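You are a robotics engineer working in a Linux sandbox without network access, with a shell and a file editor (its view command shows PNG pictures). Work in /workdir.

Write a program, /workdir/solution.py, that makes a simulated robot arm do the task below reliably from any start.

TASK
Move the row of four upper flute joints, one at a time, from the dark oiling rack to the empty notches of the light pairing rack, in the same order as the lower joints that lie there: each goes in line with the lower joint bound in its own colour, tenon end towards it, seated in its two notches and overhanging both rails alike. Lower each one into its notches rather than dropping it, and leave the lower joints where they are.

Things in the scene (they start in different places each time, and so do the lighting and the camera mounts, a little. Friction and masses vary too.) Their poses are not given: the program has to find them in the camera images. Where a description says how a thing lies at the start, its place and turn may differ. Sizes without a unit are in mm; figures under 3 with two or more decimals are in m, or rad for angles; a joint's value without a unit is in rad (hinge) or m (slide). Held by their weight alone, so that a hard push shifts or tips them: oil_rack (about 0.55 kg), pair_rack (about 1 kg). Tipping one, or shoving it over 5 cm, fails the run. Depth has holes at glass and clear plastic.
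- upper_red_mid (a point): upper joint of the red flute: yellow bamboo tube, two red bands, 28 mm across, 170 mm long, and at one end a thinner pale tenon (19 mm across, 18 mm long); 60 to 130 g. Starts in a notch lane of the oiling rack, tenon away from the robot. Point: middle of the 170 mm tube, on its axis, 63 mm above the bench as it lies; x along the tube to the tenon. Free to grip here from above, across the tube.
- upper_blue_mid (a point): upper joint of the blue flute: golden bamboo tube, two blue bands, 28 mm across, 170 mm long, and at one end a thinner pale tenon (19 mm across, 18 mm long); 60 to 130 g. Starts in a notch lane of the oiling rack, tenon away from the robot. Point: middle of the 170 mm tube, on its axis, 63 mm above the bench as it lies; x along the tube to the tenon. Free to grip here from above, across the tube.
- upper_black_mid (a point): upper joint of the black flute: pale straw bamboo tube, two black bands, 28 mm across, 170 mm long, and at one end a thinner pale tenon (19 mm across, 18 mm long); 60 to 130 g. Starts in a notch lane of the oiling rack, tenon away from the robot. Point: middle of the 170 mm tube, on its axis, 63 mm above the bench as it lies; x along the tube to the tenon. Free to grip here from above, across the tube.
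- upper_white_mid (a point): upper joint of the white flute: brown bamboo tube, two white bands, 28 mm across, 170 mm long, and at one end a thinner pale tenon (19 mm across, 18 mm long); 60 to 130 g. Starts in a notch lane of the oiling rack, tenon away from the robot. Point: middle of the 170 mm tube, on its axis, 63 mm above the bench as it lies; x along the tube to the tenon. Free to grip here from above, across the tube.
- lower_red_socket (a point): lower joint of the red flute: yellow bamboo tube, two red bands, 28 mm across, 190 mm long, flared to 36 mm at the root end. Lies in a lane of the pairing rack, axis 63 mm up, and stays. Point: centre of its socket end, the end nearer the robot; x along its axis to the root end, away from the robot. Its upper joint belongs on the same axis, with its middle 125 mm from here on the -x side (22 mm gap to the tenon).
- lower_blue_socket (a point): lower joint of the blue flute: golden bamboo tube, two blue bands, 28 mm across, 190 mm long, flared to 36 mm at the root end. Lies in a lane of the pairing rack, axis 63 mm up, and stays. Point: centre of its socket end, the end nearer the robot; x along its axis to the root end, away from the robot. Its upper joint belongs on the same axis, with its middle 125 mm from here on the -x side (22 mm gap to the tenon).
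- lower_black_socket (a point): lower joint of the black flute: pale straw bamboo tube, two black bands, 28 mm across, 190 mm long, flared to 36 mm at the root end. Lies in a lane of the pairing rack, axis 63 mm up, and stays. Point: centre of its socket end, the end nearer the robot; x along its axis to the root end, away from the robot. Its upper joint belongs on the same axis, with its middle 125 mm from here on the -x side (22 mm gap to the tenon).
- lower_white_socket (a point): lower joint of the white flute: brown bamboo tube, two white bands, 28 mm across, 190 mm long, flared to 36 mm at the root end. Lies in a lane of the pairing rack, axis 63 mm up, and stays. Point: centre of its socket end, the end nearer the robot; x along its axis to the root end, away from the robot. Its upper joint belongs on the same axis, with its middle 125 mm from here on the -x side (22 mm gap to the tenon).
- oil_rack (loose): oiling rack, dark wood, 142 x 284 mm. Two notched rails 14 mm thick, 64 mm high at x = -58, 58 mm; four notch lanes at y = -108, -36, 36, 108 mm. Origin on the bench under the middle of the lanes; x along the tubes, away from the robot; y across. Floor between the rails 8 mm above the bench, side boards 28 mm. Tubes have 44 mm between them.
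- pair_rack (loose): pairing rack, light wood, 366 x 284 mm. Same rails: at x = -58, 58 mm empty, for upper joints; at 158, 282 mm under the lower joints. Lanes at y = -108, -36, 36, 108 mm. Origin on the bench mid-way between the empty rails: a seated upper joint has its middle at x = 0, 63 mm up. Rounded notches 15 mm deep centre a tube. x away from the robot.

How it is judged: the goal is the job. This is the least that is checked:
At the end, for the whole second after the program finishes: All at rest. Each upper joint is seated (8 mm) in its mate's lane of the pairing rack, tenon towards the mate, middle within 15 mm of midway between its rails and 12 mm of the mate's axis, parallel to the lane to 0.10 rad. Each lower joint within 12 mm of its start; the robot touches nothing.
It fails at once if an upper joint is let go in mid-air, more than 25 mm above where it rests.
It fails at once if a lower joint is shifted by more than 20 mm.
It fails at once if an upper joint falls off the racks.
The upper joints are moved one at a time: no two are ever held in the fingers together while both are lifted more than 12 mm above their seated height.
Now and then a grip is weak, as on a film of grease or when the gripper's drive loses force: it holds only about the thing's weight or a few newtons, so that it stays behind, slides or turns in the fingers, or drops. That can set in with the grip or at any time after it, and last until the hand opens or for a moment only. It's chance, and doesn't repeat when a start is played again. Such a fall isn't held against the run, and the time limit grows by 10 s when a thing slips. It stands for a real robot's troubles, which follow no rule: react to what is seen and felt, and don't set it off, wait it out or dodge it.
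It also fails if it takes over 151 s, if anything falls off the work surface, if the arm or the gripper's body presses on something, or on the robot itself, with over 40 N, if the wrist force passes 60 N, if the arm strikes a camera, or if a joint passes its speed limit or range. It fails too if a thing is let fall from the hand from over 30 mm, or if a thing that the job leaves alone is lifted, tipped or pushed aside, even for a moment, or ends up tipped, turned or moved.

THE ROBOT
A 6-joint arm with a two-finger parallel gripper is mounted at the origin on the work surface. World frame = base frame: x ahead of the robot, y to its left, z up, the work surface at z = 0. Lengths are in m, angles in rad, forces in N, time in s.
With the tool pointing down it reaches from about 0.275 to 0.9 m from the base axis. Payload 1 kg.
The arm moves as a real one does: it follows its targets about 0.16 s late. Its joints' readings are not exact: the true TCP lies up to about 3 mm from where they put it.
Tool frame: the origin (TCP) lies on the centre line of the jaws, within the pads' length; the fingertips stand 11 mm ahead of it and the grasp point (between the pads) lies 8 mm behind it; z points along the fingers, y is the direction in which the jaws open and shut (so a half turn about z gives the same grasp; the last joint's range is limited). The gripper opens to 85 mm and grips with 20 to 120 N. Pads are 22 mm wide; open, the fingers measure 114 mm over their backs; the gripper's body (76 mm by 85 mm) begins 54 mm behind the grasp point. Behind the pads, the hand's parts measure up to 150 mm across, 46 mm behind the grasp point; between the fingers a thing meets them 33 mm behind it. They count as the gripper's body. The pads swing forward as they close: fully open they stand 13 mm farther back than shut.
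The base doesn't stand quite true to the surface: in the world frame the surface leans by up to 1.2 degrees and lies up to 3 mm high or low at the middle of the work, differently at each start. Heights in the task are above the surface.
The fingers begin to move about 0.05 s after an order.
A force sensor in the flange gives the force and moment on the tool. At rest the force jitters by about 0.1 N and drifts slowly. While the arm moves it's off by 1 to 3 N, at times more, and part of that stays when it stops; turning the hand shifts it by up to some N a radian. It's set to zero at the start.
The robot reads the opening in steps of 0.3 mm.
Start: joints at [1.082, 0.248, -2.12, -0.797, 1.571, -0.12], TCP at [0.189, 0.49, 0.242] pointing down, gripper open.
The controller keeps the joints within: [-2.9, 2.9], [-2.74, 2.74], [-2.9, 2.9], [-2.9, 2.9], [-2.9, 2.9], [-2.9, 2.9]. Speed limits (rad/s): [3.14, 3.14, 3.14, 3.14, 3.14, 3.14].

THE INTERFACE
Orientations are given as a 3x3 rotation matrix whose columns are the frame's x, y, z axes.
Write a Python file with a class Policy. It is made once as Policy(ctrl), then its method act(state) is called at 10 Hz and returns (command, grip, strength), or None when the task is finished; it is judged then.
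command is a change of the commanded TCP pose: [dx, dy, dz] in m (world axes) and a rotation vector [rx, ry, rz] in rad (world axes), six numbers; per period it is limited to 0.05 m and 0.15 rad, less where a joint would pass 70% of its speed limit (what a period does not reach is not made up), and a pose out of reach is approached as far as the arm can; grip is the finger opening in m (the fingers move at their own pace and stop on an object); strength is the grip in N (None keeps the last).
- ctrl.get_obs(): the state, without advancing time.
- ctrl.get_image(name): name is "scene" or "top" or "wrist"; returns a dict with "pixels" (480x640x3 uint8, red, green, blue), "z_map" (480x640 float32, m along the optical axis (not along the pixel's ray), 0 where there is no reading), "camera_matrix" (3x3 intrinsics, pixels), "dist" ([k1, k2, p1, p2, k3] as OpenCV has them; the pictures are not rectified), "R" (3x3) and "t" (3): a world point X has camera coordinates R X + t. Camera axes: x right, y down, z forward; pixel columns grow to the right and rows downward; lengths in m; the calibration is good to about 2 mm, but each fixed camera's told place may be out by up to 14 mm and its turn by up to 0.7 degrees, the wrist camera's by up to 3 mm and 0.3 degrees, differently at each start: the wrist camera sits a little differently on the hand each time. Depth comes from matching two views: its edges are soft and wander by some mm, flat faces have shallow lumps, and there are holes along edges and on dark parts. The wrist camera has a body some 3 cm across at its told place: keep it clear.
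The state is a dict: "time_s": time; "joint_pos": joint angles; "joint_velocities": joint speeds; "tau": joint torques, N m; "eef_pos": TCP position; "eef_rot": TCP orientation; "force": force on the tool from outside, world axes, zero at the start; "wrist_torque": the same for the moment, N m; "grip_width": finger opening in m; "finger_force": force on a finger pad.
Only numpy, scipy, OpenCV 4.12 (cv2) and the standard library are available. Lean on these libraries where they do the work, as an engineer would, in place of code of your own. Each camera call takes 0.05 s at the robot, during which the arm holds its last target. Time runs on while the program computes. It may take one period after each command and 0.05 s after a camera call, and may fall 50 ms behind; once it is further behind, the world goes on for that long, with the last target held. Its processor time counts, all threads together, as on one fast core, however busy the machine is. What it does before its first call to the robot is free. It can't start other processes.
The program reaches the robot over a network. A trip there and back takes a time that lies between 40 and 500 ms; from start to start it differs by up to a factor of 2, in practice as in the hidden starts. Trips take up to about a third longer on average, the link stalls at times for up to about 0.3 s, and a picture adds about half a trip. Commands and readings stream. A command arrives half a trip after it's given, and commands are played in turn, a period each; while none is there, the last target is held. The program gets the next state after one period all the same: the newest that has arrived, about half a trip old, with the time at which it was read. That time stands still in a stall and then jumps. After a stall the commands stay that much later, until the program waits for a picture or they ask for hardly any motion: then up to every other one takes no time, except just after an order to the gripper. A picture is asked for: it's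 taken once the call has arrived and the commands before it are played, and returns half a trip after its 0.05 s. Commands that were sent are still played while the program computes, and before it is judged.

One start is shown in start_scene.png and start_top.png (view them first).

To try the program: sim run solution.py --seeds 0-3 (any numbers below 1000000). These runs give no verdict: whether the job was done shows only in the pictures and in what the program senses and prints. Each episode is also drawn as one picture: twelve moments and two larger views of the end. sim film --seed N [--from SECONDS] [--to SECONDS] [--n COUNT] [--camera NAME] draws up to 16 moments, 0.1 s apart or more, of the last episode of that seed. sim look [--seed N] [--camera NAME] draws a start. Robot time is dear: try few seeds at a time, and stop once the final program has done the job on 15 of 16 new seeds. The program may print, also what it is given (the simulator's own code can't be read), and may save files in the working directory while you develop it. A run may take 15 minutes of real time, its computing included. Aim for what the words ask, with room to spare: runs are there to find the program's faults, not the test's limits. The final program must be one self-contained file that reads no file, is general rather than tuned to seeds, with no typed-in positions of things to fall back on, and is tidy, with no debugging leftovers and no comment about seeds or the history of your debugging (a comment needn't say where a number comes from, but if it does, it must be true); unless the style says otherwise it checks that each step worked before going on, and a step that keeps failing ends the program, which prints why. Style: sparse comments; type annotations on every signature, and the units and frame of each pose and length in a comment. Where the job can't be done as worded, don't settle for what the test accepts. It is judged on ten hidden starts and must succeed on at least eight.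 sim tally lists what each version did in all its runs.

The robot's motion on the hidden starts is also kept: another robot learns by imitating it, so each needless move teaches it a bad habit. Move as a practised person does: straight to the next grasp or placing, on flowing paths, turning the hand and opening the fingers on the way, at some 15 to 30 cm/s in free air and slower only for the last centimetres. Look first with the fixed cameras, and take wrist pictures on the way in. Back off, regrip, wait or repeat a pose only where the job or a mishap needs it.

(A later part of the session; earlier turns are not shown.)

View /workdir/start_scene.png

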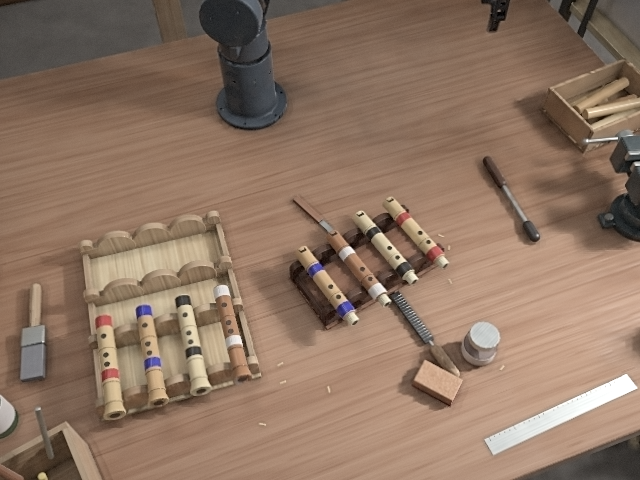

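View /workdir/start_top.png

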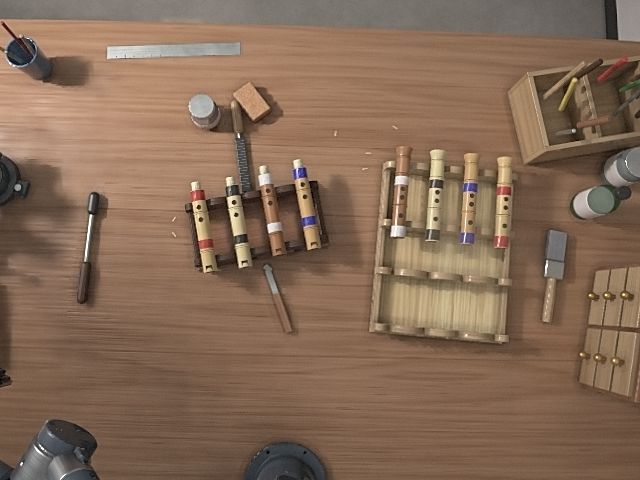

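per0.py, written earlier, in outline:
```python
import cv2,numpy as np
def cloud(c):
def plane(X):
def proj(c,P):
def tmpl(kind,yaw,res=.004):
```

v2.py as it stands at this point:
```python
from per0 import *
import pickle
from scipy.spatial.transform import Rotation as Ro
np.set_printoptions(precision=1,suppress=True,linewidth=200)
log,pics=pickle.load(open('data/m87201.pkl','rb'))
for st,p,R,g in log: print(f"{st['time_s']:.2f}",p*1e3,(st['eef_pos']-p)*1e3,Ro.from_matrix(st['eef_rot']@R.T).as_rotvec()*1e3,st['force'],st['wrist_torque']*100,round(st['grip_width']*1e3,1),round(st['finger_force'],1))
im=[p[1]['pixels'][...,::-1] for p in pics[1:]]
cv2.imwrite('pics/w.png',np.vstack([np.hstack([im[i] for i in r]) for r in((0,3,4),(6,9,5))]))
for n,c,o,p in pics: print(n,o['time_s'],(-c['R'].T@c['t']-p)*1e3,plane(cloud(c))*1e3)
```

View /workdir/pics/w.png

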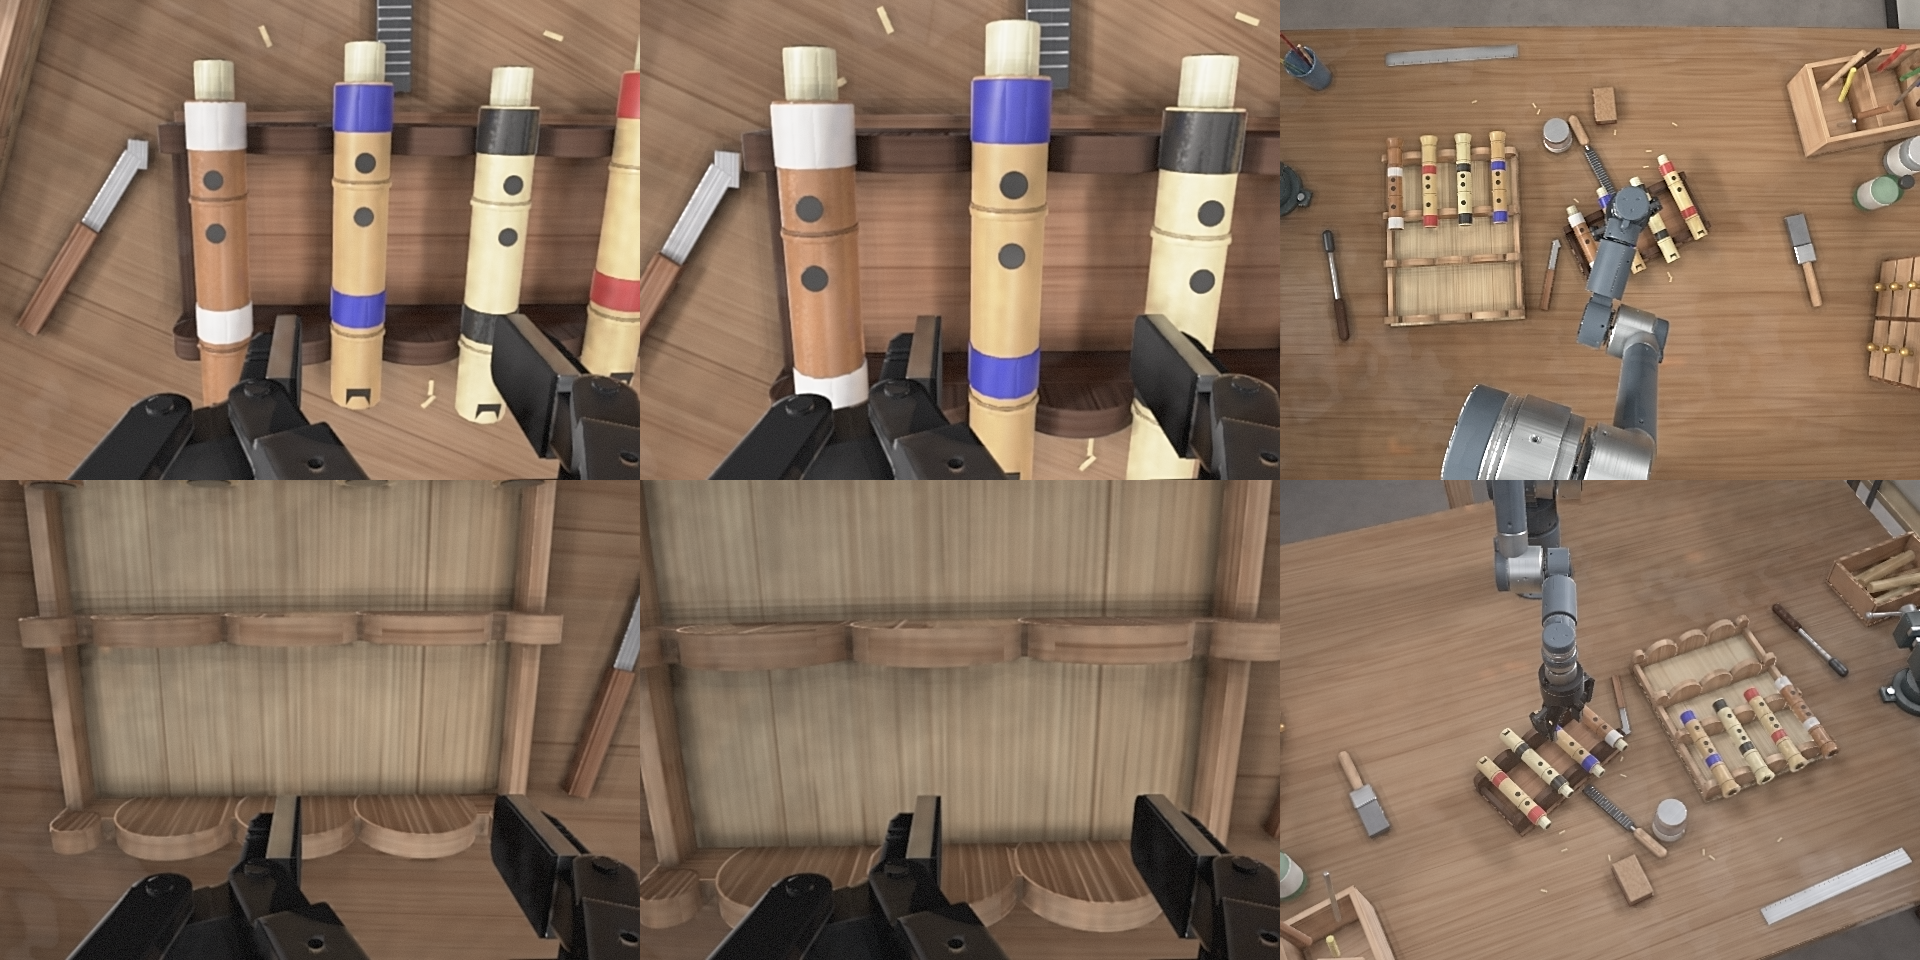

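```bash
cd /workdir; cat > v3.py <<'E'
from per0 import *
import pickle
import matplotlib; matplotlib.use('Agg'); import matplotlib.pyplot as plt
log,pics=pickle.load(open('data/m87201.pkl','rb'))
o,k,H=racks(pics[0][1]);k=np.array([-.0056,.0158,.0068])
f,ax=plt.subplots(4,2,figsize=(19,14))
for j,(kind,i) in enumerate((('oil',2),('pair',8))):
    c=pics[i][1];X=cloud(c).reshape(-1,3);col=c['pixels'].reshape(-1,3)/255;px,py,yaw,_=o[kind]
    a=(X[:,0]-px)*np.cos(yaw)+(X[:,1]-py)*np.sin(yaw);b=-(X[:,0]-px)*np.sin(yaw)+(X[:,1]-py)*np.cos(yaw);h=X[:,2]-X[:,:2]@k[:2]-k[2]
    a,b,h=a*1e3,b*1e3,h*1e3
    m=h<95;ax[0,j].scatter(-b[m],a[m],c=h[m],s=.3,cmap='turbo')
    if j==0:
        m&=(abs(a-15)<15);ax[1,j].scatter(-b[m],h[m],c=col[m],s=1)
        m=(h<95)&(abs(b-26)<4);ax[2,j].scatter(a[m],h[m],c=col[m],s=3)
        m=(h<95)&(abs(b+10)<4);ax[3,j].scatter(a[m],h[m],c=col[m],s=3)
    else:
        m&=(abs(a-55)<15)&(h>20);ax[1,j].scatter(-b[m],h[m],c=a[m],s=1)
        m=(h<95)&(abs(b+5)<4);ax[2,j].scatter(a[m],h[m],c=col[m],s=3)
        m=(h<95)&(abs(a)<10);ax[3,j].scatter(-b[m],h[m],c=col[m],s=3)
for a in ax.flat:a.set_aspect('equal');a.grid()
plt.tight_layout();plt.savefig('pics/p.png')
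E
python3 v3.py
```

View /workdir/pics/p.png

```text
Traceback (most recent call last):
  File "/workdir/v3.py", line 3, in <module>
    import matplotlib; matplotlib.use('Agg'); import matplotlib.pyplot as plt
    ^^^^^^^^^^^^^^^^^
ModuleNotFoundError: No module named 'matplotlib'
```

```text
The path /workdir/pics/p.png does not exist. Please provide a valid path.
```

```bash
cd /workdir; cat > v3.py <<'E'
from per0 import *
import pickle
log,pics=pickle.load(open('data/m87201.pkl','rb'))
o,k,H=racks(pics[0][1]);k=np.array([-.0056,.0158,.0068])
def sc(x,y,c,y0,y1):
    S=3;im=np.full(((y1-y0)*S,320*S,3),255,np.uint8)
    for g in range(-160,160,10):im[:,(g+160)*S]=200 if g%50 else 90
    for g in range(y0+10,y1,10):im[(y1-g)*S]=200 if g%50 else 90
    u=((x+160)*S).astype(int);v=((y1-y)*S).astype(int);m=(u>=0)&(u<im.shape[1]-1)&(v>=0)&(v<im.shape[0]-1)
    for d in(0,1):im[v[m]+d,u[m]]=c[m];im[v[m],u[m]+d]=c[m]
    return im
cm=lambda v:cv2.applyColorMap(np.clip(v*255,0,255).astype(np.uint8)[:,None],cv2.COLORMAP_TURBO)[:,0]
out=[]
for j,(kind,i) in enumerate((('oil',2),('pair',8))):
    c=pics[i][1];X=cloud(c).reshape(-1,3);col=(c['pixels'].reshape(-1,3)[:,::-1]*.8).astype(np.uint8);px,py,yaw,_=o[kind]
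    a=(X[:,0]-px)*np.cos(yaw)+(X[:,1]-py)*np.sin(yaw);b=-(X[:,0]-px)*np.sin(yaw)+(X[:,1]-py)*np.cos(yaw);h=X[:,2]-X[:,:2]@k[:2]-k[2]
    a,b,h=a*1e3,b*1e3,h*1e3
    m=h<95;r=[sc(-b[m],a[m],cm(h[m]/85),-100,130)]
    if j==0:
        m&=(abs(a-15)<15);r.append(sc(-b[m],h[m],col[m],-10,90))
        m=(h<95)&(abs(b-31)<4);r.append(sc(a[m],h[m],col[m],-10,90))
    else:
        m&=(abs(a-55)<20)&(h>20);r.append(sc(-b[m],h[m],cm((a[m]-35)/40),-10,90))
        m=(h<95)&(abs(b+5)<4);r.append(sc(a[m],h[m],col[m],-10,90))
    out.append(np.vstack(r))
cv2.imwrite('pics/p.png',np.hstack(out))
E
python3 v3.py
```

View /workdir/pics/p.png

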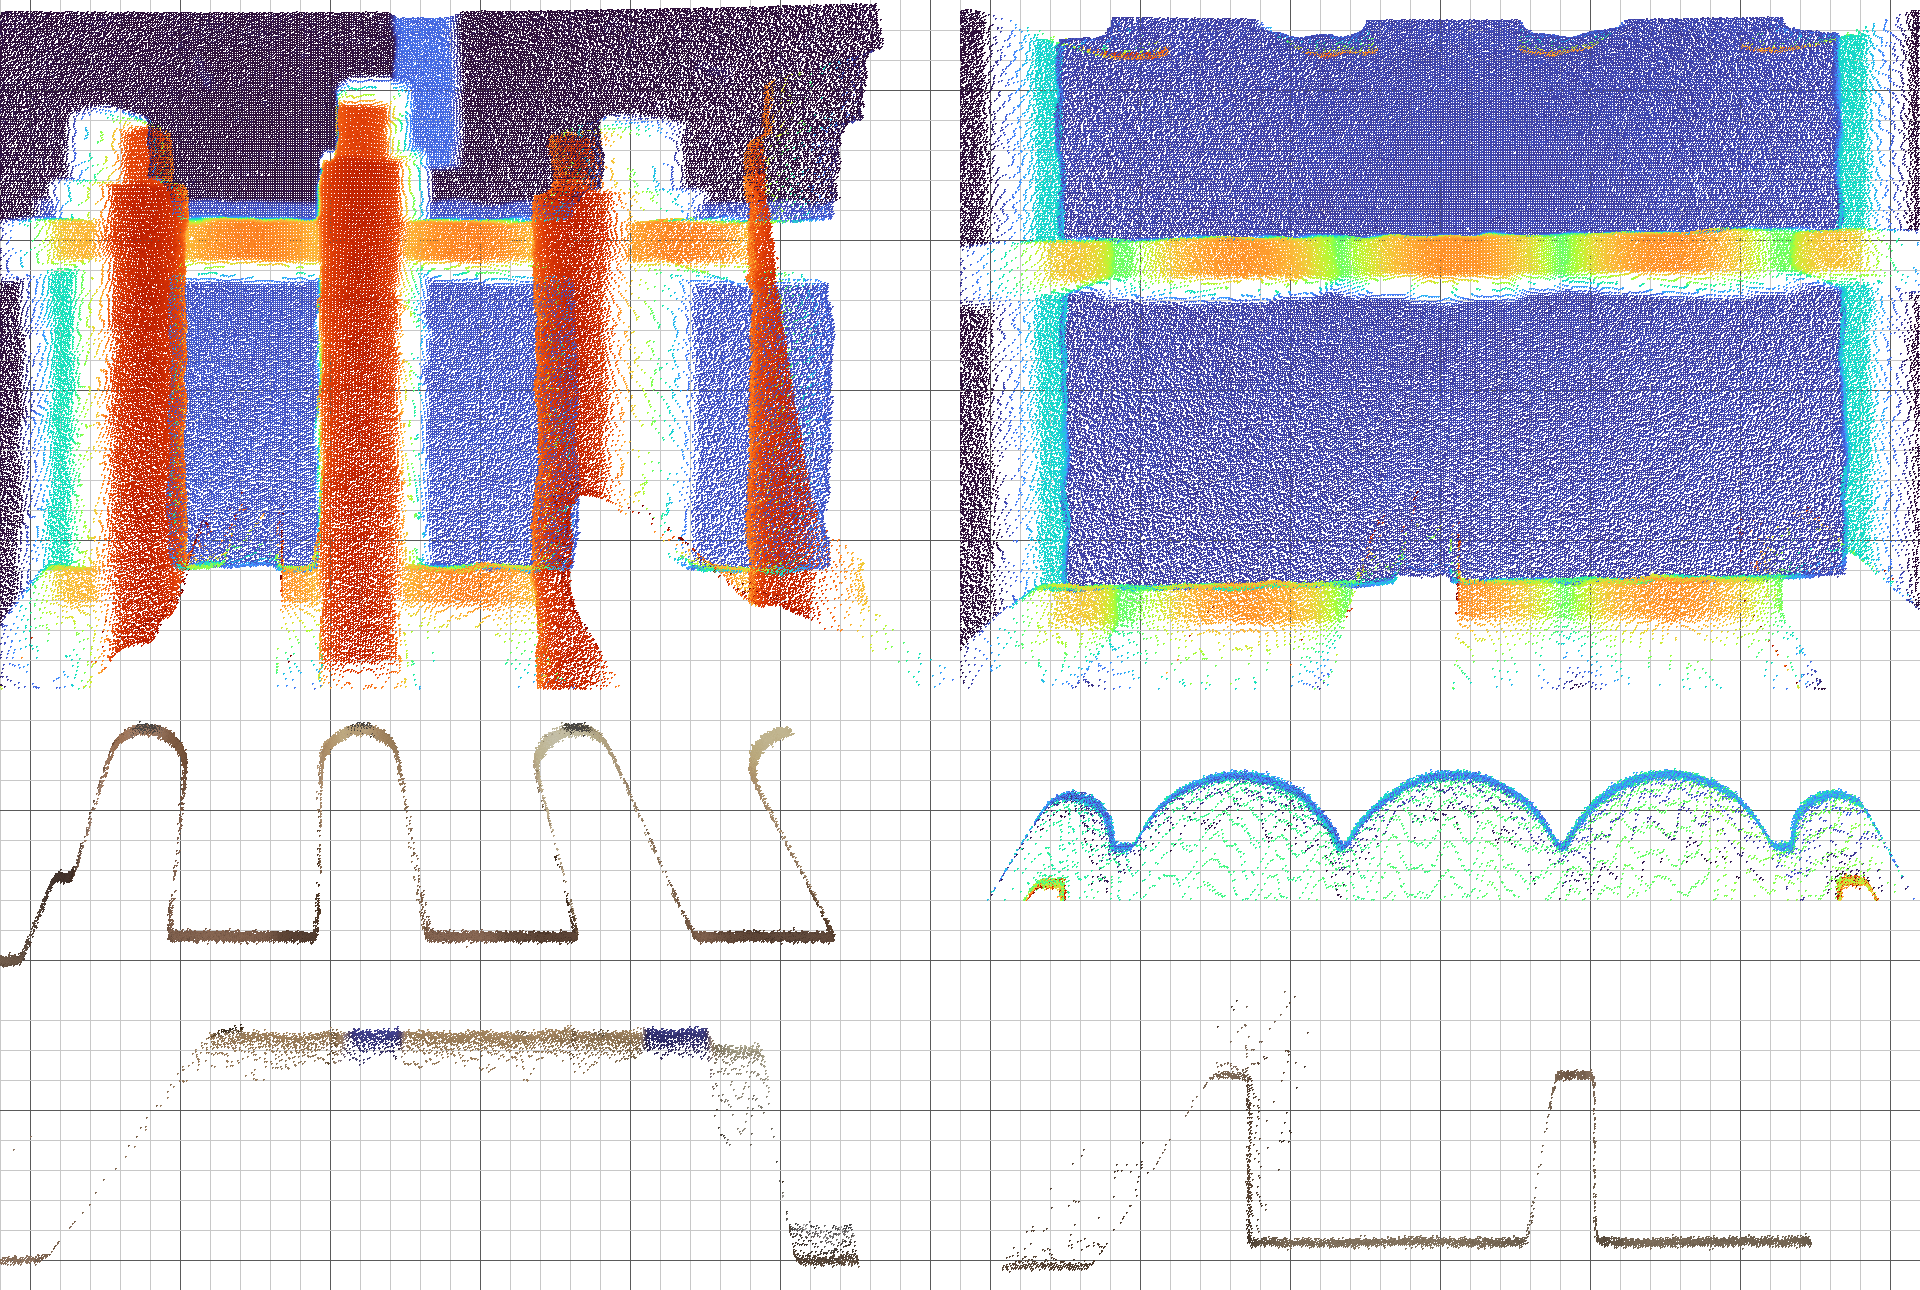

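```bash
cd /workdir; cat > v4.py <<'E'
from per0 import *
import pickle
log,pics=pickle.load(open('data/m87201.pkl','rb'))
n,c,o,p=pics[2];X=cloud(c);z=c['z_map'];g=cv2.morphologyEx(z,cv2.MORPH_GRADIENT,np.ones((3,3)))
T=((X-o['eef_pos'])@o['eef_rot'])[(g<.003)&(z>0)]*1e3
for z0 in range(10,-70,-5):
    m=(T[:,2]>z0)&(T[:,2]<z0+5)
    s=''
    for sg in(1,-1):
        q=T[m&(T[:,1]*sg>0)]
        if len(q)>5:s+=f' y {np.percentile(q[:,1],[1,99]).round(1)} x {np.percentile(q[:,0],[1,99]).round(1)}'
    print(z0,s)
im=cv2.imread('pics/r.png')[...,::-1]
for name,pts in dict(white=[(42,452),(487,450),(642,450),(1088,450),(1388,450),(1686,446)],black=[(186,452),(558,450),(787,450),(944,450),(1460,450),(1757,446)],red=[(115,452),(344,450),(858,450),(1160,450),(1316,450),(1543,446)],straw=[(186,310),(558,310),(787,310),(944,310),(1460,310),(1757,310)],tenon=[(42,46),(344,48),(638,46),(941,28),(1246,45),(1545,44)]).items():
    print(name,[tuple(np.median(im[v-4:v+4,u-6:u+6],(0,1)).astype(int).tolist()) for u,v in pts])
for i in range(6):
    d=pickle.load(open(f'data/s{i}.pkl','rb'));print([np.median(d[k]['pixels'],(0,1)) for k in('top','scene','wrist')])
E
python3 v4.py
```

```text
10 
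5 
0  y [28.9 30. ] x [-8.   7.6]
-5  y [28.7 33.4] x [-9.  10.3] y [-37.7 -28.3] x [ 5.3 10.4]
-10  y [28.7 40.4] x [-9.2 10.3] y [-38.8 -27.8] x [ 5.  10.7]
-15  y [28.7 35.5] x [-9.3 10.4] y [-38.7 -27.6] x [ 5.  10.8]
-20  y [28.7 34.7] x [-9.4 10.3] y [-39.1 -27.2] x [ 5.2 10.8]
-25  y [28.8 35.1] x [-9.8 10.5] y [-38.9 -27. ] x [ 5.1 10.8]
-30  y [28.9 34.9] x [-10.   10.7] y [-33.1 -27.1] x [ 9.3 10.9]
-35  y [28.8 34.7] x [-10.5  10.7] y [-32.6 -27.1] x [ 6.  10.9]
-40  y [30.5 41.8] x [-8.3 12.8] y [-47.2 -28.9] x [ 5.  12.6]
-45  y [28.9 41.5] x [-8.8 12.8] y [-56.3 -27.1] x [ 5.1 12.7]
-50  y [27.  40.4] x [10.1 11.8] y [-56.9 -26.3] x [-4.3 12.7]
-55  y [24.2 38. ] x [10.1 12.2] y [-58.3 -26.5] x [-1.2 11.8]
-60  y [21.9 31.2] x [ 5.1 16.5] y [-59.3 -20.6] x [ 6.9 16.2]
-65  y [20.  30.5] x [ 7.7 17. ] y [-59.9 -18.5] x [ 8.3 16.5]
white [(211, 207, 201), (241, 239, 234), (192, 187, 181), (234, 232, 227), (195, 191, 183), (222, 222, 217)]
black [(79, 78, 74), (82, 80, 76), (63, 61, 59), (81, 78, 74), (71, 68, 63), (81, 80, 76)]
red [(181, 84, 80), (209, 92, 87), (159, 74, 71), (188, 86, 81), (154, 73, 70), (196, 106, 102)]
straw [(227, 213, 164), (241, 231, 182), (196, 179, 137), (232, 220, 170), (207, 188, 144), (222, 211, 171)]
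tenon [(234, 228, 198), (247, 240, 207), (227, 219, 192), (228, 219, 188), (217, 208, 174), (205, 198, 168)]
[array([144., 115.,  88.]), array([144., 117.,  98.]), array([136., 108.,  86.])]
[array([149., 122.,  93.]), array([159., 130., 108.]), array([145., 116.,  95.])]
[array([125.,  99.,  76.]), array([154., 123., 101.]), array([145., 114.,  91.])]
[array([141., 113.,  90.]), array([160., 132., 110.]), array([133., 107.,  89.])]
[array([138., 112.,  89.]), array([150., 123., 104.]), array([139., 113.,  96.])]
[array([129., 103.,  83.]), array([149., 119., 101.]), array([136., 107.,  89.])]
```

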